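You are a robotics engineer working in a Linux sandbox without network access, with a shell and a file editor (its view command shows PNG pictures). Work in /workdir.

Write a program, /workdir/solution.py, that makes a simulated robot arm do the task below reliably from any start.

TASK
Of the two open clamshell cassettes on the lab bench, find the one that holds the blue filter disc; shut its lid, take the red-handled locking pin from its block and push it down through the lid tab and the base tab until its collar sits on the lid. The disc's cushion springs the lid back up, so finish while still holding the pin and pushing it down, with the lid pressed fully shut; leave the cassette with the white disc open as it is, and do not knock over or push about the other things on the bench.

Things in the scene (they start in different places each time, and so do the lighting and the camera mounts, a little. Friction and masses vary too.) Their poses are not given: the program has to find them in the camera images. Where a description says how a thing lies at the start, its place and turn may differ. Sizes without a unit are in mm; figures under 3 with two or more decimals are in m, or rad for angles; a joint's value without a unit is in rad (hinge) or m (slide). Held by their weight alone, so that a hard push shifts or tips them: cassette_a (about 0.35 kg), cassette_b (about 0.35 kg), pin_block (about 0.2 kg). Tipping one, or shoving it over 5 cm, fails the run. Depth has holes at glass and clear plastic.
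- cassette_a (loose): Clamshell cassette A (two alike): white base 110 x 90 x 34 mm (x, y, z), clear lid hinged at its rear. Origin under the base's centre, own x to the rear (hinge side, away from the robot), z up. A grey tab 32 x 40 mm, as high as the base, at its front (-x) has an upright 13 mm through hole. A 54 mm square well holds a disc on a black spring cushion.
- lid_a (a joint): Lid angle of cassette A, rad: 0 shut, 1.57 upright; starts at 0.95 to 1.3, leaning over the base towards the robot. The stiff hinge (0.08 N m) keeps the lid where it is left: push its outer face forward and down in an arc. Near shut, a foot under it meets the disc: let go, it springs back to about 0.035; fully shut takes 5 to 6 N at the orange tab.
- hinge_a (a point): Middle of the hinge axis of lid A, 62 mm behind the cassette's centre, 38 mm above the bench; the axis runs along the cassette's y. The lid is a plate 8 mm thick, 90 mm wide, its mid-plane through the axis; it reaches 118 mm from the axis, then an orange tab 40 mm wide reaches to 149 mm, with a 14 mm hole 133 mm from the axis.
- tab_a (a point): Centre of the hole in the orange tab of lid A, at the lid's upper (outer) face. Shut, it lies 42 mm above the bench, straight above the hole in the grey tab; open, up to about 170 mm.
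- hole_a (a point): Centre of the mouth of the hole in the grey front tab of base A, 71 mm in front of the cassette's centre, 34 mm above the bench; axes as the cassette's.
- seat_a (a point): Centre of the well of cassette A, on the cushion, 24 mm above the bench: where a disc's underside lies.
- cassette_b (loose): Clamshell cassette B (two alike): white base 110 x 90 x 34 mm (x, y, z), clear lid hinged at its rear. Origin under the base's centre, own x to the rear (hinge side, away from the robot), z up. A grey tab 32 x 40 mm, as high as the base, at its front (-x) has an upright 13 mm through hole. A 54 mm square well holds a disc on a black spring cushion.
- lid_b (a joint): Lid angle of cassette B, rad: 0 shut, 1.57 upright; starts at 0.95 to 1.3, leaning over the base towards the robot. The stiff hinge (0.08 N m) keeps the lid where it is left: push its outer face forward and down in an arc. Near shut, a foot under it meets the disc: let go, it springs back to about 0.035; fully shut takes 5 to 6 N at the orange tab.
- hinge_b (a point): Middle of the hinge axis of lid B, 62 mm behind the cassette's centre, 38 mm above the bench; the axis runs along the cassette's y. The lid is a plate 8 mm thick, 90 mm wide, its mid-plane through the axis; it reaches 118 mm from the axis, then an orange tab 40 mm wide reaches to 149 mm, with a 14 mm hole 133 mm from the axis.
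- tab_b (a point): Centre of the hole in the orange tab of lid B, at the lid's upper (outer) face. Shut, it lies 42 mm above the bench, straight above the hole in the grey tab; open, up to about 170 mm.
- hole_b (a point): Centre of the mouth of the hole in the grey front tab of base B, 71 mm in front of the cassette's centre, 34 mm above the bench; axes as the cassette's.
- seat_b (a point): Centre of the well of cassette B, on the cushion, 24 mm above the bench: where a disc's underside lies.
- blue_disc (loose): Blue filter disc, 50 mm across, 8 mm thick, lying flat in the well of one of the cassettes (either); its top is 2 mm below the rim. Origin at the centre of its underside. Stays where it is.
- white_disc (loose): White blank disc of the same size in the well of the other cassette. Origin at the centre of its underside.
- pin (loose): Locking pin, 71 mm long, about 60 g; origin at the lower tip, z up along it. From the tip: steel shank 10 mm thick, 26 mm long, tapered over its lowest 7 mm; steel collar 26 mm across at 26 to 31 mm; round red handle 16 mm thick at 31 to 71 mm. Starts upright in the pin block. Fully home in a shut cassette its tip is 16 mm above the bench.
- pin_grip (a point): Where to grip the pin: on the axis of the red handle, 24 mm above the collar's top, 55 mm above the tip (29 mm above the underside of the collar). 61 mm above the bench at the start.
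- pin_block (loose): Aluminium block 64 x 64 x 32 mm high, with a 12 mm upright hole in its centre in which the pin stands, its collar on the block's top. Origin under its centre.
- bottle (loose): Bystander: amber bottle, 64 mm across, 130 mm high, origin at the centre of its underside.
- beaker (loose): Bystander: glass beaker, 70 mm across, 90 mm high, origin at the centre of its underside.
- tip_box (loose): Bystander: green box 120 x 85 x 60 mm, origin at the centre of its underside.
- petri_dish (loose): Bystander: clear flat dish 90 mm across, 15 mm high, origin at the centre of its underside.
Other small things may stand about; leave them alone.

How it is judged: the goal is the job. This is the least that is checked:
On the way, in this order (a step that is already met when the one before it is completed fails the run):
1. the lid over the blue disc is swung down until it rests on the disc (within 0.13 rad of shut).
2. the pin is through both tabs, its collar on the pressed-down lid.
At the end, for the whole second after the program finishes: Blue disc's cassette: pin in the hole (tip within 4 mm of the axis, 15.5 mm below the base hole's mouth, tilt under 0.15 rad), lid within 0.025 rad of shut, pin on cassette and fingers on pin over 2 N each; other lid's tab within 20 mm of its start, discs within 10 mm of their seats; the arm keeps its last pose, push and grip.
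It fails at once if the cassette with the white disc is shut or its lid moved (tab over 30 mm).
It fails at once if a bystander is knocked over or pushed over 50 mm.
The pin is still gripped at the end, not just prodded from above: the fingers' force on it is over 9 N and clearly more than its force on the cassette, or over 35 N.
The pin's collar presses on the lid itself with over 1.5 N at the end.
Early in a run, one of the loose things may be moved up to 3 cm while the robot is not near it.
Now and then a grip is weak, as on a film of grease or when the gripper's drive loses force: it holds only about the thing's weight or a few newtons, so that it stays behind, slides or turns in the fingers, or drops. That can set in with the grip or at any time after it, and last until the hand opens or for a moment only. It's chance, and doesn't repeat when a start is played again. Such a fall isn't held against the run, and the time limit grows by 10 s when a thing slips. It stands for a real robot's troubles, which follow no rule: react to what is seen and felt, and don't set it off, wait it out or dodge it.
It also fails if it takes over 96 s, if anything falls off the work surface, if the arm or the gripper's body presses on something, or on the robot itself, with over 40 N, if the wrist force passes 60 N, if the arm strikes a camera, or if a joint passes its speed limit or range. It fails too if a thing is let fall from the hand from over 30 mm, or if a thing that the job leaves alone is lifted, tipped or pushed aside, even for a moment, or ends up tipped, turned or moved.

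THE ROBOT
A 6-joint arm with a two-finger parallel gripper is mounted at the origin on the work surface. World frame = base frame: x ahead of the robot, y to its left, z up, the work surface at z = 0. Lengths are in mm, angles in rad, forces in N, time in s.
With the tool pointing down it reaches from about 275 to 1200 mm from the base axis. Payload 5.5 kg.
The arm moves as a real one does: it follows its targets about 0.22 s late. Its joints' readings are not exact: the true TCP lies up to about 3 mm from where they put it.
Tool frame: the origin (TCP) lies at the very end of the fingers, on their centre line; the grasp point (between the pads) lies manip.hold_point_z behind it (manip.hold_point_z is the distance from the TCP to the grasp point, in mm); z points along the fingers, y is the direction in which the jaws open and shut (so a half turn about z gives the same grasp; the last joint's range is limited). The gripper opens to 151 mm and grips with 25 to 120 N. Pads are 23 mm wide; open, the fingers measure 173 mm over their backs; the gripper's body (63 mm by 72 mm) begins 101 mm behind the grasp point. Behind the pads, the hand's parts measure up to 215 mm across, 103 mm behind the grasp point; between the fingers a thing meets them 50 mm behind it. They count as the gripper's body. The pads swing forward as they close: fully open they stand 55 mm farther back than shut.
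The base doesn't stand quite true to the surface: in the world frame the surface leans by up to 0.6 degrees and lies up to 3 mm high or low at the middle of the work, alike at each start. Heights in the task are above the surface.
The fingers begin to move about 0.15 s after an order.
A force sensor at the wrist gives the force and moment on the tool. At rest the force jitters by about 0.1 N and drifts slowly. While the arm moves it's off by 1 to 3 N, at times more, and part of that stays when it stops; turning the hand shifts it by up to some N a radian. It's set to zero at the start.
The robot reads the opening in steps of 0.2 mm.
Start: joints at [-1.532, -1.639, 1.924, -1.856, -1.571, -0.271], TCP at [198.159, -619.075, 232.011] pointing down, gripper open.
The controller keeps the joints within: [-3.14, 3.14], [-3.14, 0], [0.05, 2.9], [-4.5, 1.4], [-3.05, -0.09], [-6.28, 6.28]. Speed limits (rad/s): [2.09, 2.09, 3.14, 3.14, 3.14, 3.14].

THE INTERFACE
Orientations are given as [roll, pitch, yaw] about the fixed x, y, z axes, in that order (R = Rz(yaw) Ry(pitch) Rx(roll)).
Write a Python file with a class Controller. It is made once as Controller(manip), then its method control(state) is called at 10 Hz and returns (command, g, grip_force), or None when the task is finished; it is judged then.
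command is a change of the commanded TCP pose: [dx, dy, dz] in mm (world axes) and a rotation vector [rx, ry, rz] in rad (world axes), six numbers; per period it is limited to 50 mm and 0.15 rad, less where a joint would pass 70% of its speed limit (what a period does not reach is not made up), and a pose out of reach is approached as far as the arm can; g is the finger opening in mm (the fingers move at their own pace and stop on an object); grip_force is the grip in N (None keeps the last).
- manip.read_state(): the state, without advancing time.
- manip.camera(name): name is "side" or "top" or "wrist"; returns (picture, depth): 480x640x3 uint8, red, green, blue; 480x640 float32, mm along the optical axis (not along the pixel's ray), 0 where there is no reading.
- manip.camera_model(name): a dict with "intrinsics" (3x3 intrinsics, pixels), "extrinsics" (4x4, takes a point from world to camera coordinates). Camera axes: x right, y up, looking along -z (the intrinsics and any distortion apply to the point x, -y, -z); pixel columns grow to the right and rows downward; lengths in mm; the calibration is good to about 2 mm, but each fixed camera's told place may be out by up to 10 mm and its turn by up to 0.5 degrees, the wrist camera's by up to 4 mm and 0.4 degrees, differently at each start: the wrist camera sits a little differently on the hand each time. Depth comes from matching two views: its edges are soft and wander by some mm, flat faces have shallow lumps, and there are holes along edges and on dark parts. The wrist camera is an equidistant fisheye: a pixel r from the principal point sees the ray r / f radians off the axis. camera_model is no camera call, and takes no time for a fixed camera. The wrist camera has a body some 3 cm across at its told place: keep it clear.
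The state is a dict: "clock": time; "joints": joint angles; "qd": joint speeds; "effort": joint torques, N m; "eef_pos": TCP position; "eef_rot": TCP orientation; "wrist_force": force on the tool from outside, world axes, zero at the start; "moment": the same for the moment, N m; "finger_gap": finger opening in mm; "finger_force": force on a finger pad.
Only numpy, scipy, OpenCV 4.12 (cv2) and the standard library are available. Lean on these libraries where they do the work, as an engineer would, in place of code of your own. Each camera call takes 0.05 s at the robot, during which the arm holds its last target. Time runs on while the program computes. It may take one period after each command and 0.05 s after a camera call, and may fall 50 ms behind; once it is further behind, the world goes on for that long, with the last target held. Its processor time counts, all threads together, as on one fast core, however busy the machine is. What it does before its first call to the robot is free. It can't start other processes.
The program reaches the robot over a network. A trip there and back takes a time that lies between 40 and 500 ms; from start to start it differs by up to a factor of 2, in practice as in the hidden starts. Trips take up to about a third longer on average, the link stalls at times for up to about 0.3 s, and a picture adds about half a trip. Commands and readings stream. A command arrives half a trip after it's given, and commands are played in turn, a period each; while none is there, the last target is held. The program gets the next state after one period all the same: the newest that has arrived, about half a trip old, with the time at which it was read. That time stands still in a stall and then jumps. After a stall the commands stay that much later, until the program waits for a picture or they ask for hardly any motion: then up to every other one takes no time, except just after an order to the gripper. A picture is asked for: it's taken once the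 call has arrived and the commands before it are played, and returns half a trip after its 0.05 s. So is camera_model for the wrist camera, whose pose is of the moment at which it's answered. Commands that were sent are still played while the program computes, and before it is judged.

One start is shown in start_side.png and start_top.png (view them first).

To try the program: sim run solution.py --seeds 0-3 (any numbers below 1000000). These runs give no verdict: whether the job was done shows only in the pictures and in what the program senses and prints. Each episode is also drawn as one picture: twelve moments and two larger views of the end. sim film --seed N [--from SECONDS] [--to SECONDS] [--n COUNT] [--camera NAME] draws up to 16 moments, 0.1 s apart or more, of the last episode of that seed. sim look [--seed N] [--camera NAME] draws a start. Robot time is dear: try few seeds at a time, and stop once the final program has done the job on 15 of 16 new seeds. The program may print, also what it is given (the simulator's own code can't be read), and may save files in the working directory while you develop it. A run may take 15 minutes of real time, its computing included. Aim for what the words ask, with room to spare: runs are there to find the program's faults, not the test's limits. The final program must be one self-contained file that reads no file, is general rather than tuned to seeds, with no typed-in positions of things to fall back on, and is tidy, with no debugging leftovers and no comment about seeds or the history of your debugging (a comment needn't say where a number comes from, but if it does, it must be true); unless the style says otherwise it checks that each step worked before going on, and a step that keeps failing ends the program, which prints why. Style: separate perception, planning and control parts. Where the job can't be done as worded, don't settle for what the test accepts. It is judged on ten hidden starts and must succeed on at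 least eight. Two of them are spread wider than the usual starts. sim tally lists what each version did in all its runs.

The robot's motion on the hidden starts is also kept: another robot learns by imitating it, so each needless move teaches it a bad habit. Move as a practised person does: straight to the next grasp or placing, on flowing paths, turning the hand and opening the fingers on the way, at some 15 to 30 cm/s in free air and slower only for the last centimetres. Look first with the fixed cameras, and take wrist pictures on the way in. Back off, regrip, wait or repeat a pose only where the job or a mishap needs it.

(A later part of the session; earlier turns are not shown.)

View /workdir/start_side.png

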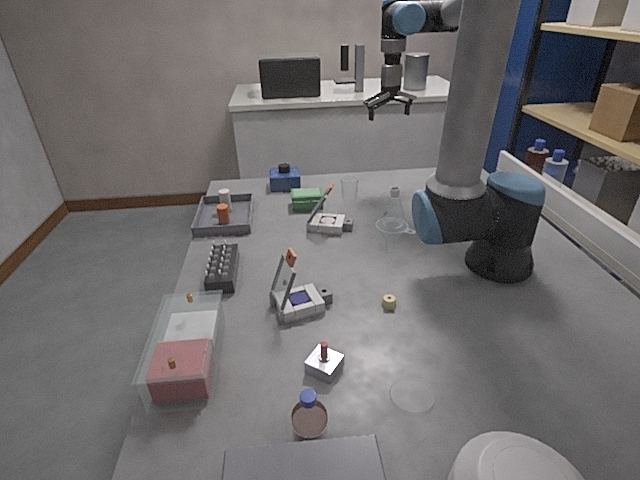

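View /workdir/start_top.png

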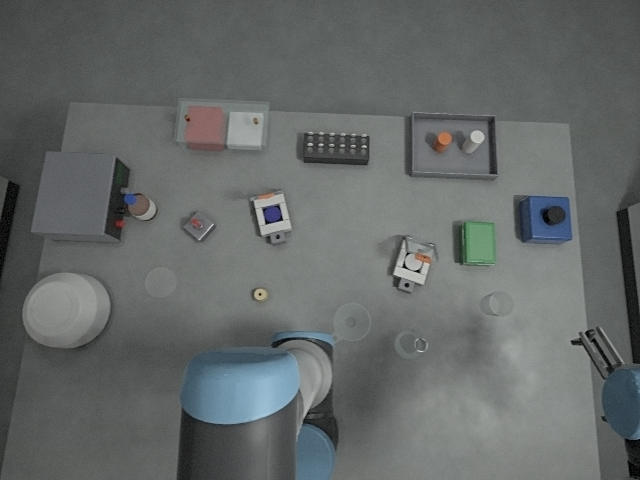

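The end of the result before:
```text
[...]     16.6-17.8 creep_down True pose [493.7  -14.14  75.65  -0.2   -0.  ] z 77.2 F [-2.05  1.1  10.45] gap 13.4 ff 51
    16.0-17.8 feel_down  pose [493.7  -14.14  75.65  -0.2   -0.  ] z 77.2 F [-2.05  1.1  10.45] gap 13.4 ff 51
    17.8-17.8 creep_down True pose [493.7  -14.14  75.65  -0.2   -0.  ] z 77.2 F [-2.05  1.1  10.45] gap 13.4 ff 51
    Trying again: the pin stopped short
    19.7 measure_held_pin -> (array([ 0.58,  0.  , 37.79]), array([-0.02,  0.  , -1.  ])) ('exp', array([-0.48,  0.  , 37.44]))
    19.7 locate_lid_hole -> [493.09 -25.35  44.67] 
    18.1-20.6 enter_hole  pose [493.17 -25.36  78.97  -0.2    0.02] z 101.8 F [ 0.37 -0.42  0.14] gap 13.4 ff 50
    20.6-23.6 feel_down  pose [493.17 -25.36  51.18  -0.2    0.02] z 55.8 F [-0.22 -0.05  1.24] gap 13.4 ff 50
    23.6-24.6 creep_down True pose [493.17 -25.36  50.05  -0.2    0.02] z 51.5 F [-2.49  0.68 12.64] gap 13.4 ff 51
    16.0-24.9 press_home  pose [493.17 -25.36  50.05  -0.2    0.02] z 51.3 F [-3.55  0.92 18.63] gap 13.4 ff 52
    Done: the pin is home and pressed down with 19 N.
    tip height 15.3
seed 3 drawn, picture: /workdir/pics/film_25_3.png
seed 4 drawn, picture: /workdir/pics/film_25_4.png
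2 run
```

```bash
cat > /tmp/e.py <<'E'
from ed import *
edit([('max(self.height - 6.5, target), 0, 1.7)','max(self.height - 8.5, target), 0, 2.1)')])
E
cd /tmp && python3 e.py; cd /workdir; sed -n '126,500p' solution.py
```

```bash
cd /workdir; sim run solution.py --seeds 100-107
```

```text
    """Mapping between pixels and rays in camera axes."""

    def __init__(self, intrinsics, fisheye):
        self.focal = np.diag(intrinsics)[:2]
        self.centre = intrinsics[:2, 2]
        self.fisheye = fisheye
        rows, cols = np.mgrid[:480, :640]
        self.pixel_rays = self.rays(np.dstack([cols, rows])).astype(np.float32)

    def rays(self, pixels):
        """Rays scaled to unit depth."""
        p = (pixels - self.centre) / self.focal
        if self.fisheye:
            r = np.linalg.norm(p, axis=-1, keepdims=True) + 1e-9
            p = p * np.tan(r) / r
        return np.stack([p[..., 0], -p[..., 1], -np.ones(p.shape[:-1])], -1)

    def project(self, points):
        x, y, z = points[..., 0], -points[..., 1], -points[..., 2]
        if self.fisheye:
            r = np.hypot(x, y) + 1e-9
            scale = np.arctan2(r, z) / r
        else:
            scale = 1 / np.maximum(z, 1.0)
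        return np.stack([x * scale, y * scale], -1) * self.focal + self.centre


def sample(image, pixels):
    """Bilinear samples of an image at an array of (column, row)."""
    grid = pixels.reshape(-1, pixels.shape[-2], 2).astype(np.float32)
    values = cv2.remap(image, grid, None, cv2.INTER_LINEAR)
    return values.reshape(pixels.shape[:-1] + image.shape[2:])


class View:
    """A picture with its camera pose and the bench plane seen in it."""

    def __init__(self, picture, depth, lens, rot, origin):
        self.picture = picture.astype(np.float32)
        self.depth, self.lens, self.rot, self.origin = depth, lens, rot, origin
        self.valid = depth > 0
        self.points = ((lens.pixel_rays * depth[..., None]).reshape(-1, 3) @ rot.T.astype(np.float32)
                       + origin.astype(np.float32)).reshape(480, 640, 3)
        self.plane = self._fit_bench()
        self.height = self.points[..., 2] - self.bench_z(self.points)

    def _fit_bench(self):
        p = self.points[::5, ::5][self.valid[::5, ::5]].astype(float)
        p = p[np.abs(p[:, 2]) < 30]
        if len(p) < 300:
            raise Failure("a camera does not see the bench")
        distance = np.linalg.norm(p - self.origin, axis=1)
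        p = p[distance < 1.5 * np.median(distance)]
        basis = np.c_[p[:, :2], np.ones(len(p))]
        plane = np.array([0.0, 0.0, np.median(p[:, 2])])
        for band in (12.0, 7.0, 5.0):
            near = np.abs(p[:, 2] - basis @ plane) < band
            plane = np.linalg.lstsq(basis[near], p[near, 2], rcond=None)[0]
        return plane

    def bench_z(self, p):
        a, b, c = map(float, self.plane)
        return a * p[..., 0] + b * p[..., 1] + c

    def above_bench(self, xy, height=0.0):
        xy = np.asarray(xy, float)[..., :2]
        return np.concatenate([xy, (self.bench_z(xy) + height)[..., None]], -1)

    def project(self, points):
        return self.lens.project((points - self.origin) @ self.rot)

    def at_height(self, pixels, height):
        """Where the pixels' rays pass a height above the bench."""
        rays = self.lens.rays(np.asarray(pixels, float)) @ self.rot.T
        fall = rays[..., 2] - rays[..., :2] @ self.plane[:2]
        reach = (self.bench_z(self.origin) + height - self.origin[2]) / fall
        return self.origin + rays * reach[..., None]

    def colour_mask(self, name):
        hue, saturation, value = cv2.split(cv2.cvtColor(self.picture, cv2.COLOR_RGB2HSV))
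        middle, spread, least = {"red": (358, 13, 0.24), "orange": (22, 12, 0.33),
                                 "blue": (240, 25, 0.25)}[name]
        return ((np.abs((hue - middle + 180) % 360 - 180) < spread)
                & (saturation > least) & (value > 35))


def grid(*axes):
    return np.stack(np.meshgrid(*axes, indexing="ij"), -1)


def span(half, step):
    return np.arange(-round(half / step), round(half / step) + 1) * float(step)


def calibrate_wrist(picture, gap, lens, rot, origin):
    """The wrist camera's true place on the hand, from the outline of the open fingers."""
    inner, tip, w = gap / 2, -pad_setback(gap), PAD_HALF_WIDTH
    outer = inner + FINGER_THICKNESS
    edges = [((-9, inner, tip), (9, inner, tip), (0, 0, 1)),
             ((-w, inner, tip - 2), (-w, inner, tip - 9), (-1, 0, 0)),
             ((w, inner + 4, tip), (w, outer - 1, tip), (0, 0, 1))]
    points, normals = [], []
    for side in (np.array([1, 1, 1]), np.array([1, -1, 1])):
        for a, b, outward in edges:
            line = np.linspace(a, b, 6) * side
            pixels = lens.project((line - origin) @ rot)
            along = unit(pixels[-1] - pixels[0])
            normal = np.array([-along[1], along[0]])
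            away = lens.project((line[0] + side * outward - origin) @ rot) - pixels[0]
            points.append(line)
            normals.append(np.tile(normal * np.sign(normal @ away), (6, 1)))
    points, normals = np.vstack(points), np.vstack(normals)
    grey = cv2.GaussianBlur(picture.astype(np.float32).mean(2), (0, 0), 0.8)
    for half, step in ((7.0, 1.0), (1.0, 0.2)):
        places = origin + grid(*[span(half, step)] * 3).reshape(-1, 3)
        pixels = lens.project((points - places[:, None]) @ rot)
        light, dark = sample(grey, pixels + normals), sample(grey, pixels - normals)
        origin = places[np.argmax(((light - dark) / (np.abs(light - dark) + 40)).sum(1))]
    return origin


def footprint_template(yaw, cell):
    """+1 on the top of a base and its tab, -1 on a band round them."""
    p = grid(span(104, cell), span(104, cell)) @ yaw_matrix(yaw)[:2, :2]
    x, y = p[..., 0], np.abs(p[..., 1])
    outside = np.minimum(np.maximum(np.abs(x) - 55, y - 45), np.maximum(np.abs(x + 71) - 16, y - 20))
    weight = np.clip(-2 * outside / cell, -1, 1) * np.clip((12 - np.abs(outside)) / cell, 0, 1)
    weight[outside < -12] = 0.2
    weight[(x > 50) | ((x < -50) & (x > -60) & (y < 16))] = 0
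    return (weight / np.abs(weight).sum()).astype(np.float32)


def match_cassette(view, centre, reach, yaws, cell):
    """Match of the footprint to the depth picture: places, best scores and best yaws."""
    border = len(span(104, cell)) // 2
    xy = centre[:2] + grid(span(reach[0] + border * cell, cell), span(reach[1] + border * cell, cell))
    raised = np.clip((view.height - 24) / 8, -1, 1) * (view.valid & (view.height < 54))
    plan = sample(raised.astype(np.float32), view.project(view.above_bench(xy, BASE_TOP)))
    scores = np.array([cv2.matchTemplate(plan, footprint_template(a, cell), cv2.TM_CCORR) for a in yaws])
    return xy[border:-border, border:-border], scores.max(0), yaws[scores.argmax(0)]


def locate_cassette(view, guess, reach=48.0):
    """The cassette nearest to a guess, with its lid angle."""
    origin, yaw = guess.origin, guess.yaw
    for half, turn, cell in ((reach, span(0.42, 0.07), 3.0), (4.5, span(0.06, 0.015), 1.5)):
        xy, scores, yaws = match_cassette(view, origin, (half, half), yaw + turn, cell)
        best = np.unravel_index(scores.argmax(), scores.shape)
        origin, yaw = view.above_bench(xy[best]), yaws[best]
    cassette = Cassette(origin, yaw, float(scores[best]))
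    return replace(cassette, lid_angle=measure_lid(view, cassette))


def measure_lid(view, cassette):
    """Lid angle, from the place of the orange tab in depth; NaN if it is not seen."""
    p = (view.points[view.colour_mask("orange") & view.valid] - cassette.origin) @ yaw_matrix(cassette.yaw)
    forward, up = HINGE_X - p[:, 0], p[:, 2] - HINGE_Z
    radius = np.hypot(forward, up)
    on_tab = (np.abs(p[:, 1]) < 28) & (np.abs(radius - LID_HOLE_RADIUS) < 24) & (up > -8)
    if on_tab.sum() < 4:
        return np.nan
    return float(np.median(np.arctan2(up, forward)[on_tab] - LID_HALF_THICKNESS / radius[on_tab]))


def blue_share(view, cassette):
    """Share of the well that shows blue."""
    p = grid(span(16, 2), span(16, 2), [32.0])[:, :, 0]
    return float(sample(view.colour_mask("blue").astype(np.float32), view.project(cassette.to_world(p))).mean())


def find_blue_cassette(view):
    """Search the part of the bench ahead of the robot for the cassette with a blue disc."""
    xy, scores, yaws = match_cassette(view, np.array([620.0, 0.0]), (340, 620), span(1.2, 0.12), 5.0)
    found = []
    for _ in range(5):
        best = np.unravel_index(scores.argmax(), scores.shape)
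        found.append(Cassette(view.above_bench(xy[best]), yaws[best], float(scores[best])))
        scores[np.linalg.norm(xy - xy[best], axis=-1) < 80] = -1
    found = [c for c in found if c.score > 0.4 and blue_share(view, c) > 0.15]
    if not found:
        return None
    return locate_cassette(view, max(found, key=lambda c: blue_share(view, c)), reach=9.0)


def locate_lid_hole(view, cassette):
    """Centre of the hole in the upper face of a shut lid's tab, or None."""
    expected = cassette.on_lid(LID_HOLE_RADIUS, LID_REST_ANGLE)
    orange = view.colour_mask("orange")
    face = (cv2.erode(orange.astype(np.uint8), np.ones((5, 5))) > 0) & view.valid
    face &= np.linalg.norm(view.points - expected.astype(np.float32), axis=-1) < 55
    if face.sum() < 30:
        return None
    height = float(np.percentile(view.height[face], 55))
    if height > LID_TOP_SHUT + LID_HOLE_RADIUS * LID_DOWN_ANGLE:
        return None
    centre = np.median(view.points[face], axis=0)[:2]
    red = cv2.GaussianBlur(view.picture[..., 0], (0, 0), 0.6)
    level = np.median(red[face])
    for half, step in ((18.0, 1.0), (1.0, 0.2)):
        places = centre + grid(span(half, step), span(half, step)).reshape(-1, 2)
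        inner, outer, tab = (view.project(view.above_bench(places[:, None] + r * CIRCLE, height))
                             for r in (6.0, 8.0, 11.0))
        contrast = np.clip((sample(red, outer) - sample(red, inner)) / level, 0, 0.5)
        score = (contrast * sample(orange.astype(np.float32), tab)).mean(1)
        centre = places[score.argmax()]
    return view.above_bench(centre, height) if score.max() > 0.06 else None


@dataclass
class RedPatch:
    outline: np.ndarray  # pixels
    surface: np.ndarray  # depth points well inside the outline
    place: np.ndarray


def red_patches(view):
    """The red patches of a picture that are of about the size of the pin's handle."""
    mask = cv2.morphologyEx(view.colour_mask("red").astype(np.uint8), cv2.MORPH_CLOSE, np.ones((3, 3)))
    count, labels, stats, _ = cv2.connectedComponentsWithStats(mask)
    inside = cv2.erode(mask, np.ones((5, 5))) > 0
    patches = []
    for label in 1 + np.flatnonzero(stats[1:, cv2.CC_STAT_AREA] >= 8):
        x, y, w, h, area = stats[label]
        box = np.s_[y:y + h, x:x + w]
        patch = labels[box] == label
        seen = patch & view.valid[box]
        if seen.sum() < 4:
            continue
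        points = view.points[box]
        place = np.median(points[seen], axis=0).astype(float)
        if 50 < area * (np.linalg.norm(place - view.origin) / view.lens.focal[0]) ** 2 < 1500:
            outline = cv2.convexHull(cv2.findNonZero(patch.astype(np.uint8)))[:, 0] + [x, y]
            patches.append(RedPatch(outline.astype(float), points[seen & inside[box]].astype(float), place))
    return patches


def find_pin_in_block(view):
    """Rough place of the handle: red that stands on a small top of the block's height."""
    best, best_score = None, 1.15
    for patch in red_patches(view):
        place = view.at_height(patch.outline.mean(0), 62.0)
        rings = view.above_bench(place[:2] + np.array([23 * CIRCLE, 56 * CIRCLE]), BLOCK_TOP)
        top, around = sample(np.where(view.valid, view.height, np.nan), view.project(rings))
        score = np.mean(np.abs(top - BLOCK_TOP) < 9) + np.mean(around < 18)
        if score > best_score:
            best, best_score = place, score
    return best


def find_stray_pin(view, clutter):
    """Rough place of a handle that is low over the bench and not among the red clutter."""
    places = [p.place for p in red_patches(view)
              if -10 < p.place[2] - view.bench_z(p.place) < 100
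              and all(np.linalg.norm(p.place - c) > 40 for c in clutter)]
    return min(places, key=lambda p: np.linalg.norm(p - view.origin), default=None)


def handle_surface(view, pin):
    """Depth points where the handle of a pin should face the camera, whatever their colour."""
    to_camera = unit(view.origin - pin.at(PIN_GRIP))
    across = unit(np.cross(pin.axis, to_camera))
    facing = np.cross(across, pin.axis)
    side = pin.at(np.linspace(PIN_HANDLE + 4, PIN_LENGTH - 6, 16)) + HANDLE_RADIUS * facing
    wanted = [side + offset * across for offset in (-1.5, 0, 1.5)]
    if pin.axis @ to_camera > 0.5:
        wanted.append(pin.at(PIN_LENGTH) + 3 * CIRCLE @ [across, facing])
    wanted = np.vstack(wanted)
    cols, rows = np.round(view.project(wanted)).astype(int).clip(0, [639, 479]).T
    points = view.points[rows, cols]
    return points[np.linalg.norm(points - wanted, axis=1) < 20].astype(float)


def fit_handle(view, patch, pin_from, guess, spread, outline_weight=1.0):
    """Fit the handle's cylinder to a patch's outline and to the depth picture.

    pin_from turns parameters into a Pin; spread is how far each may be off its
    guess.  Returns the parameters and the mean misfit.
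    """
    extent = (patch.outline @ CIRCLE.T).max(0)
    half_length = (PIN_LENGTH - PIN_HANDLE) / 2

    def misfit(params, surface):
        pin = pin_from(params)
        across = unit(np.cross(pin.axis, view.origin - pin.tip))
        rim = HANDLE_RADIUS * CIRCLE @ [across, np.cross(pin.axis, across)]
        pixels = view.project(np.vstack([pin.at(PIN_HANDLE) + rim, pin.at(PIN_LENGTH) + rim]))
        beyond = (pixels @ CIRCLE.T).max(0) - extent
        # Glare can bleach a part of the handle, so the patch may well be too small.
        beyond = np.where(beyond > 0, 1.5 * np.tanh(beyond / 1.5), beyond)
        offset = surface - pin.at(PIN_HANDLE + half_length)
        along = offset @ pin.axis
        radial = np.linalg.norm(offset - np.outer(along, pin.axis), axis=1)
        return np.r_[outline_weight * beyond,
                     np.maximum(radial - HANDLE_RADIUS, np.abs(along) - half_length),
                     (params - guess) / spread]

    params, surface = guess, patch.surface[::max(1, len(patch.surface) // 80)]
    for _ in range(3):
        result = least_squares(misfit, params, args=(surface,), loss="soft_l1", x_scale=spread, max_nfev=15)
        params, surface = result.x, handle_surface(view, pin_from(result.x))
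    return params, float(np.abs(result.fun).mean())


def shank_misfit(view, pin):
    """How badly the depth picture agrees with a shank at the pin's tip end."""
    points = pin.at(np.linspace(8, 20, 5))
    depth = -((points - view.origin) @ view.rot)[:, 2] - 4
    return float(np.minimum(np.abs(sample(view.depth, view.project(points)) - depth), 15).mean())


def measure_free_pin(view, near):
    """Pose of the pin, standing or lying, from a wrist picture; None if it is not seen."""
    patches = [p for p in red_patches(view) if len(p.surface) >= 5
               and np.linalg.norm(p.place[:2] - near[:2]) < 90 and p.place[2] < 110]
    if not patches:
        return None
    patch = min(patches, key=lambda p: np.linalg.norm(p.place - near))
    middle = (PIN_HANDLE + PIN_LENGTH) / 2

    def standing(p):
        return Pin(p - PIN_LENGTH * UP, UP)

    def lying(p):
        axis = np.cos(p[4]) * heading(p[3]) + np.sin(p[4]) * UP
        return Pin(p[:3] - middle * axis, axis)

    params, misfit = fit_handle(view, patch, standing, patch.place, np.full(3, 20.0))
    if misfit < 1.5 and params[2] - view.bench_z(params) > 70:
        return standing(params)
    along = np.linalg.svd(patch.surface[:, :2] - patch.surface[:, :2].mean(0), full_matrices=False)[2][0]
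    guess = np.r_[patch.place - HANDLE_RADIUS * UP, np.arctan2(along[1], along[0]), 0.0]
    params, misfit = fit_handle(view, patch, lying, guess, np.array([20, 20, 20, 1, 0.3]))
    if misfit > 2.0:
        return None
    flipped = params * [1, 1, 1, 1, -1] + [0, 0, 0, np.pi, 0]
    return min(lying(params), lying(flipped), key=lambda pin: shank_misfit(view, pin))


def handle_is_hidden(view, pin):
    """Whether something near the camera, such as a finger, covers an end of the handle."""
    points = pin.at([PIN_HANDLE, PIN_LENGTH])[:, None] + 10 * np.c_[CIRCLE, np.zeros(len(CIRCLE))]
    depth = -((points - view.origin) @ view.rot)[..., 2]
    seen = sample(np.where(view.valid, view.depth, np.nan), view.project(points))
    return np.sum(seen < depth - 55) > 2


def measure_held_pin(view, pos, rot, expected):
    """The pin between the fingers, in the tool frame; None if it is not seen."""
    grip = expected.at(PIN_GRIP)
    patches = [p for p in red_patches(view) if len(p.surface) >= 10
               and np.linalg.norm(p.place - pos - rot @ grip) < 45]
    if not patches:
        return None

    def held(p):
        axis = -np.array([np.sin(p[2]), 0.0, np.cos(p[2])])
        return Pin(np.array([p[0], 0.0, p[1]]) - PIN_GRIP * axis, axis)

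    patch = max(patches, key=lambda p: len(p.surface))
    fits = []
    for turn in (0.0, -0.35, 0.35, -0.7, 0.7):
        guess = np.array([grip[0], grip[2], expected.slant + turn])
        fits.append(fit_handle(view, patch, lambda p: held(p).to_world(pos, rot), guess,
                               np.array([5, 10, 0.2]), outline_weight=0.4))
        if fits[-1][1] < 0.55:
            break
    params, misfit = min(fits, key=lambda fit: fit[1])
    if misfit > 1.0:
        return None
    seen = held(params)
    if np.linalg.norm(seen.tip - expected.tip) < 4.0:
        # The pin has not slipped: the two estimates are about equally good.
        return Pin((seen.tip + expected.tip) / 2, unit(seen.axis + expected.axis))
    return seen
```

```text
seed 100: ran (19.48 s, 0.22 s of it while the program computed)
  peaks (forces smoothed over 0.04 s; joint_speed as a share of its limit): {'wrist_N': 18.22, 'joint_speed': 0.21}
  printed:
    Done: the pin is home and pressed down with 18 N.
seed 101: ran (20.7 s, 0.23 s of it while the program computed)
  peaks (forces smoothed over 0.04 s; joint_speed as a share of its limit): {'wrist_N': 19.7, 'joint_speed': 0.25}
  printed:
    Done: the pin is home and pressed down with 14 N.
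seed 102: ran (19.67 s, 0.23 s of it while the program computed)
  peaks (forces smoothed over 0.04 s; joint_speed as a share of its limit): {'wrist_N': 22.83, 'joint_speed': 0.3}
  printed:
    Done: the pin is home and pressed down with 21 N.
seed 103: ran (23.9 s, 0.2 s of it while the program computed)
  peaks (forces smoothed over 0.04 s; joint_speed as a share of its limit): {'wrist_N': 22.54, 'joint_speed': 0.24}
  printed:
    Trying again: the pin slipped out of the fingers
    Done: the pin is home and pressed down with 20 N.
seed 104: ran (21.62 s, 0.21 s of it while the program computed)
  peaks (forces smoothed over 0.04 s; joint_speed as a share of its limit): {'wrist_N': 18.99, 'joint_speed': 0.3}
  printed:
    Done: the pin is home and pressed down with 15 N.
seed 105: ran (21.97 s, 0.28 s of it while the program computed)
  peaks (forces smoothed over 0.04 s; joint_speed as a share of its limit): {'wrist_N': 15.38, 'joint_speed': 0.25}
  printed:
    Done: the pin is home and pressed down with 15 N.
seed 106: ran (21.33 s, 0.17 s of it while the program computed)
  peaks (forces smoothed over 0.04 s; joint_speed as a share of its limit): {'wrist_N': 19.9, 'joint_speed': 0.24}
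  printed:
    Done: the pin is home and pressed down with 13 N.
seed 107: ran (23.01 s, 0.22 s of it while the program computed)
  peaks (forces smoothed over 0.04 s; joint_speed as a share of its limit): {'wrist_N': 18.05, 'joint_speed': 0.29}
  printed:
    Done: the pin is home and pressed down with 17 N.
seed 100 drawn, picture: /workdir/pics/film_33_100.png
seed 101 drawn, picture: /workdir/pics/film_33_101.png
seed 102 drawn, picture: /workdir/pics/film_33_102.png
seed 103 drawn, picture: /workdir/pics/film_33_103.png
seed 104 drawn, picture: /workdir/pics/film_33_104.png
seed 105 drawn, picture: /workdir/pics/film_33_105.png
seed 106 drawn, picture: /workdir/pics/film_33_106.png
seed 107 drawn, picture: /workdir/pics/film_33_107.png
8 run
```

```bash
cd /workdir; sim run solution.py --seeds 108-115 | grep -v drawn; python3 - <<'E'
import cv2,numpy as np,glob
for n,r in (('a',range(100,108)),('b',range(108,116))):
    im=[]
    for s in r:
        f=cv2.imread(glob.glob('pics/film_*_%d.png'%s)[0]);x=np.hstack([f[675:1000,0:600],f[740:1065,680:1120]]).copy();cv2.putText(x,str(s),(5,25),0,.8,(0,255,255),2);im.append(x)
    cv2.imwrite('/tmp/%s.png'%n,np.vstack([np.hstack(im[i:i+2]) for i in range(0,8,2)]))
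E
```

View /tmp/a.png

View /tmp/b.png

```text
seed 108: ran (25.71 s, 0.21 s of it while the program computed)
  peaks (forces smoothed over 0.04 s; joint_speed as a share of its limit): {'wrist_N': 20.58, 'joint_speed': 0.24}
  printed:
    Done: the pin is home and pressed down with 19 N.
seed 109: ran (20.43 s, 0.28 s of it while the program computed)
  peaks (forces smoothed over 0.04 s; joint_speed as a share of its limit): {'wrist_N': 15.17, 'joint_speed': 0.24}
  printed:
    Done: the pin is home and pressed down with 14 N.
seed 110: ran (23.76 s, 0.21 s of it while the program computed)
  peaks (forces smoothed over 0.04 s; joint_speed as a share of its limit): {'wrist_N': 15.9, 'joint_speed': 0.3}
  printed:
    Done: the pin is home and pressed down with 15 N.
seed 111: ran (22.5 s, 0.2 s of it while the program computed)
  peaks (forces smoothed over 0.04 s; joint_speed as a share of its limit): {'wrist_N': 21.62, 'joint_speed': 0.26}
  printed:
    Done: the pin is home and pressed down with 15 N.
seed 112: ran (20.73 s, 0.16 s of it while the program computed)
  peaks (forces smoothed over 0.04 s; joint_speed as a share of its limit): {'wrist_N': 16.69, 'joint_speed': 0.31}
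  printed:
    Done: the pin is home and pressed down with 16 N.
seed 113: ran (21.96 s, 0.19 s of it while the program computed)
  peaks (forces smoothed over 0.04 s; joint_speed as a share of its limit): {'wrist_N': 22.61, 'joint_speed': 0.27}
  printed:
    Done: the pin is home and pressed down with 21 N.
seed 114: ran (28.48 s, 0.18 s of it while the program computed)
  peaks (forces smoothed over 0.04 s; joint_speed as a share of its limit): {'wrist_N': 18.02, 'joint_speed': 0.28}
  printed:
    Trying again: the grip gave way under the push
    Trying again: the grip gave way under the push
    Done: the pin is home and pressed down with 17 N.
seed 115: ran (21.71 s, 0.21 s of it while the program computed)
  peaks (forces smoothed over 0.04 s; joint_speed as a share of its limit): {'wrist_N': 25.26, 'joint_speed': 0.3}
  printed:
    Done: the pin is home and pressed down with 24 N.
8 run
```

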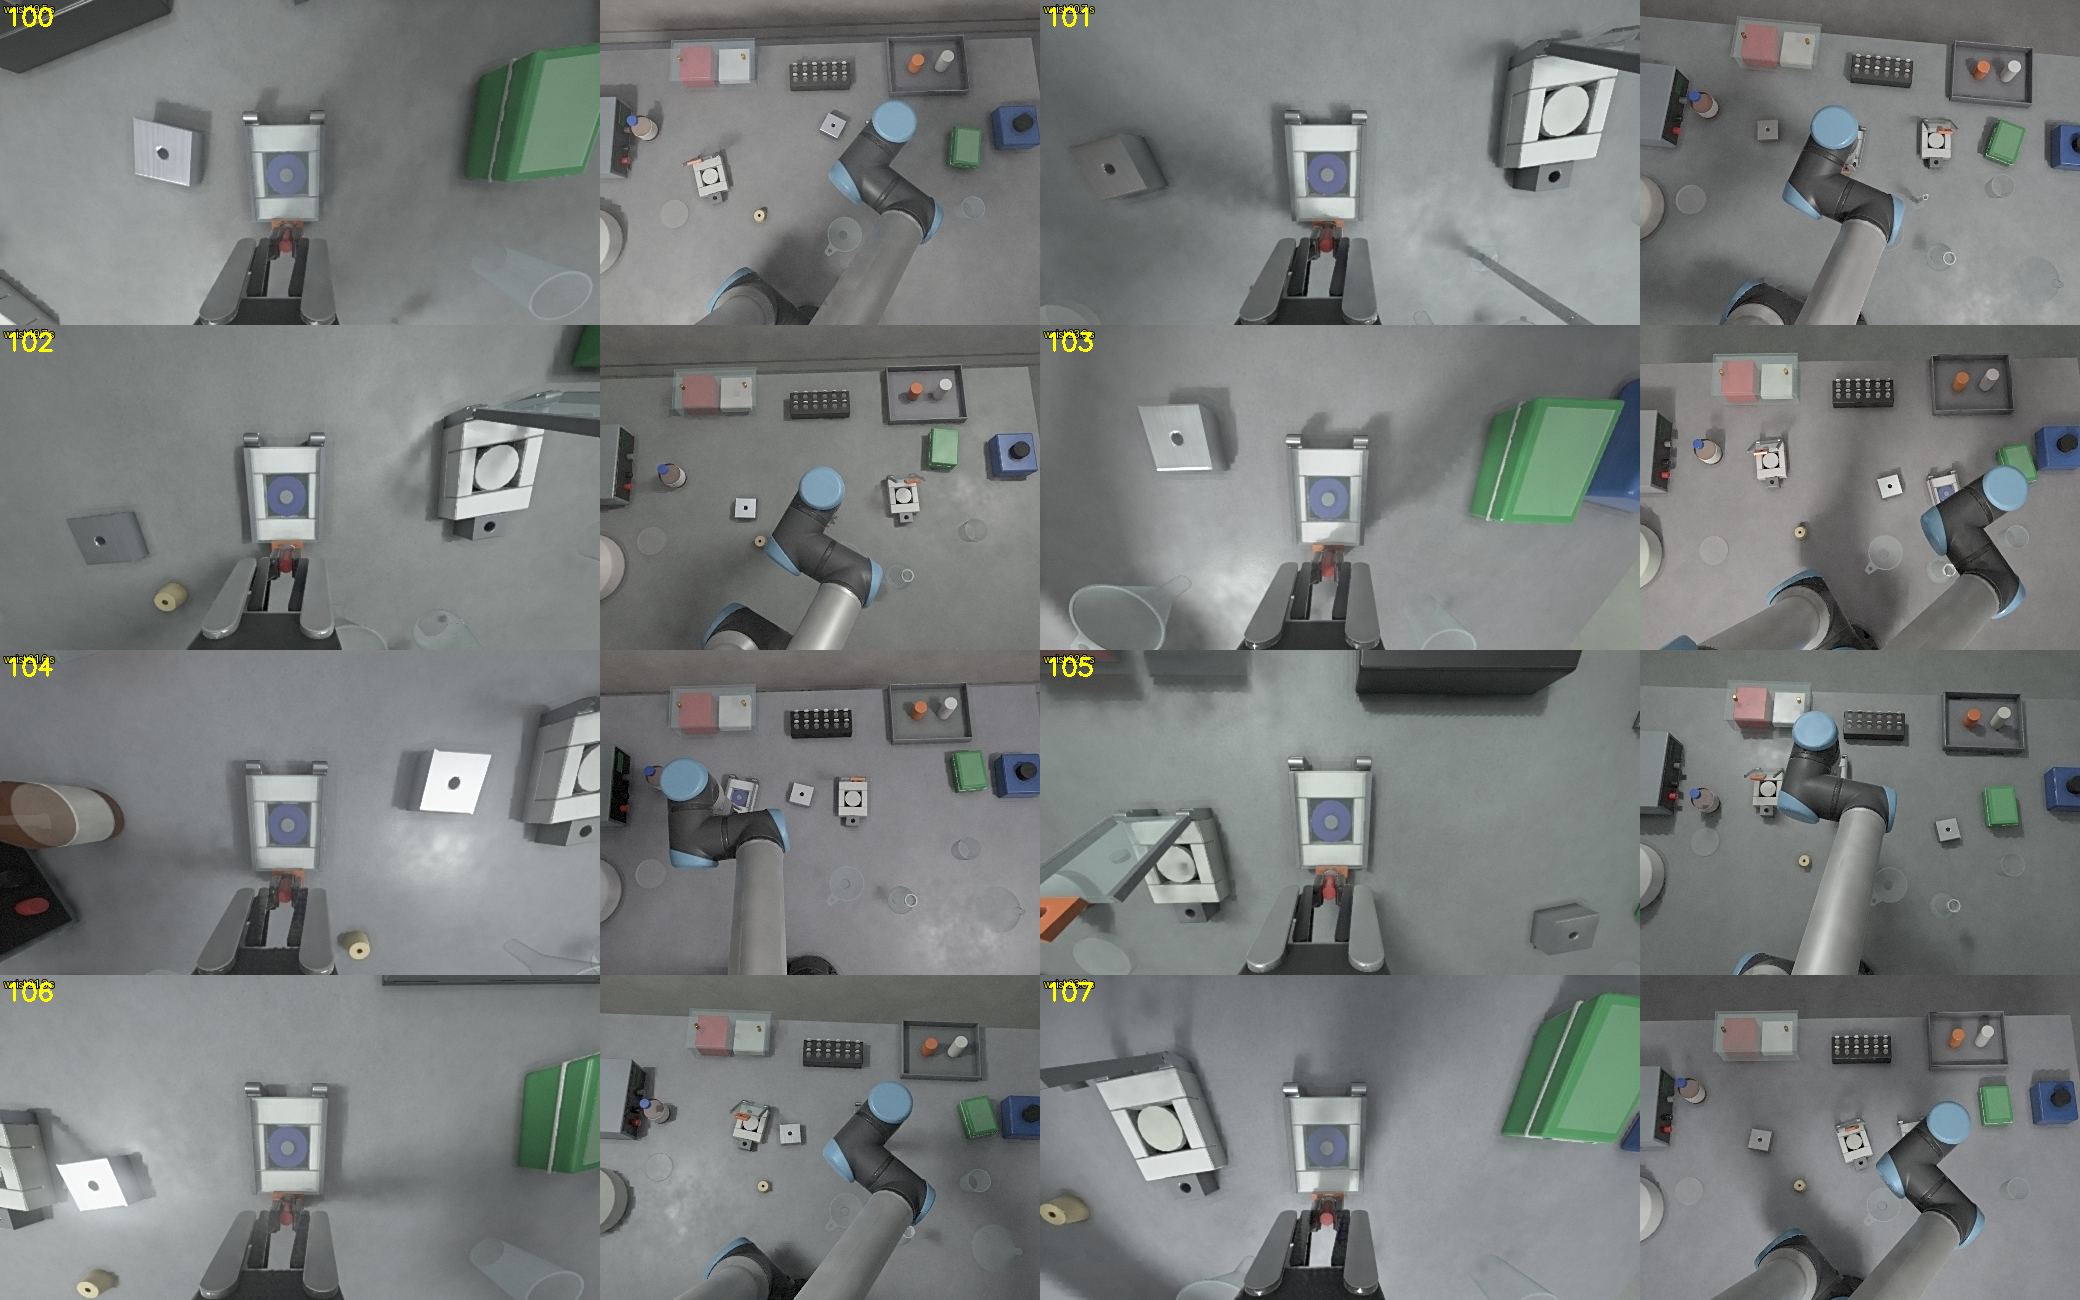

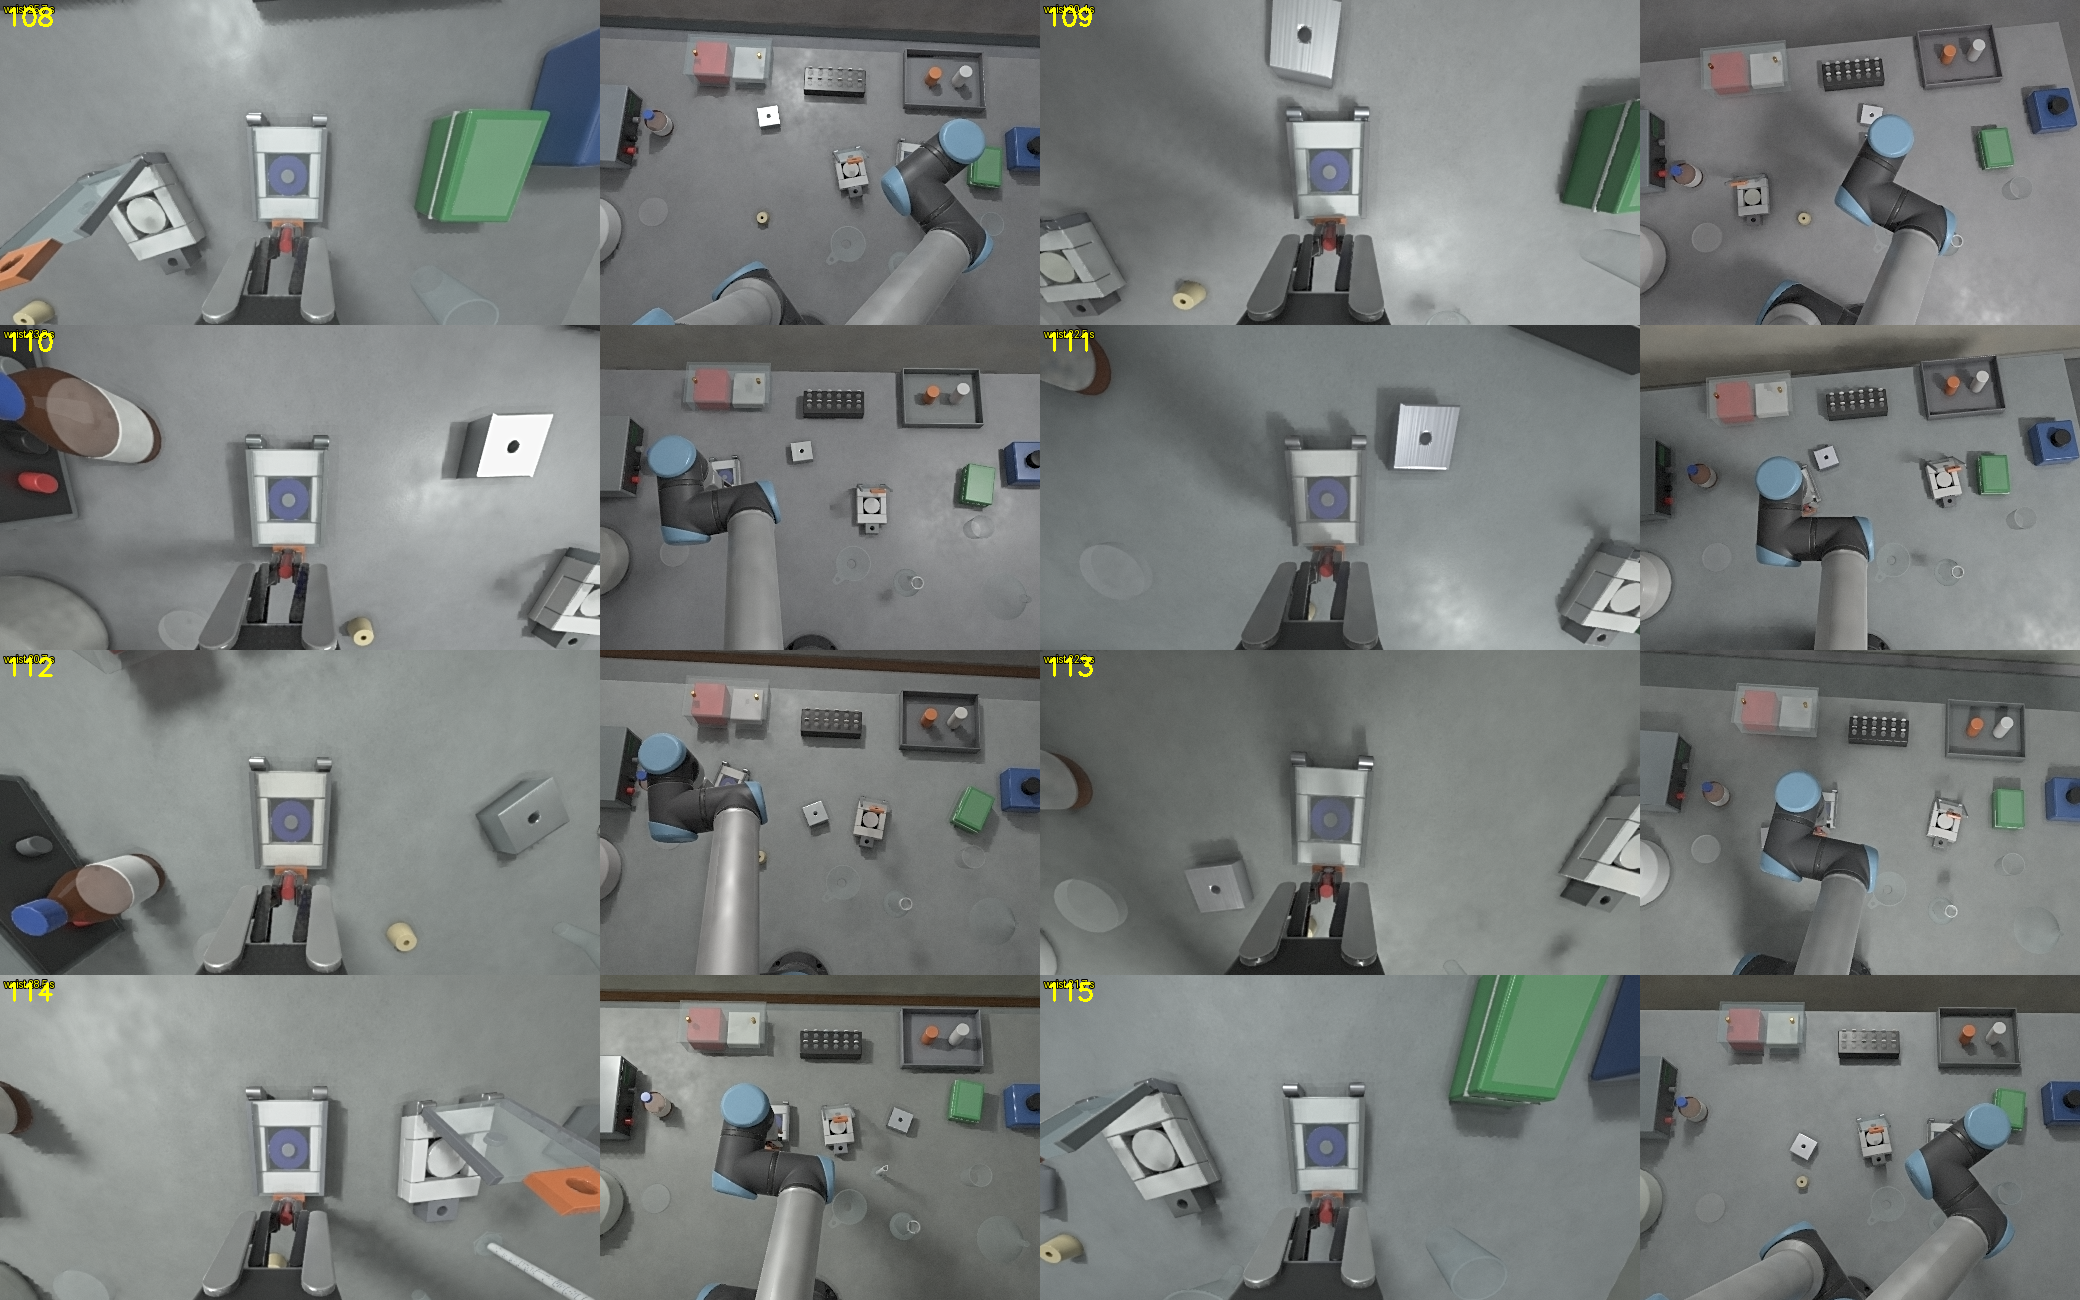

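```bash
cd /workdir; sim film --seed 114 --from 18 --to 28 --n 16 --camera wrist; sim film --seed 114 --from 4 --to 19 --n 16 --camera side; sim film --seed 108 --from 3 --to 25 --n 16 --camera top
```

```text
picture: /workdir/pics/part_0_114.png
picture: /workdir/pics/part_1_114.png
picture: /workdir/pics/part_2_108.png
```

View /workdir/pics/part_0_114.png

View /workdir/pics/part_1_114.png

View /workdir/pics/part_2_108.png

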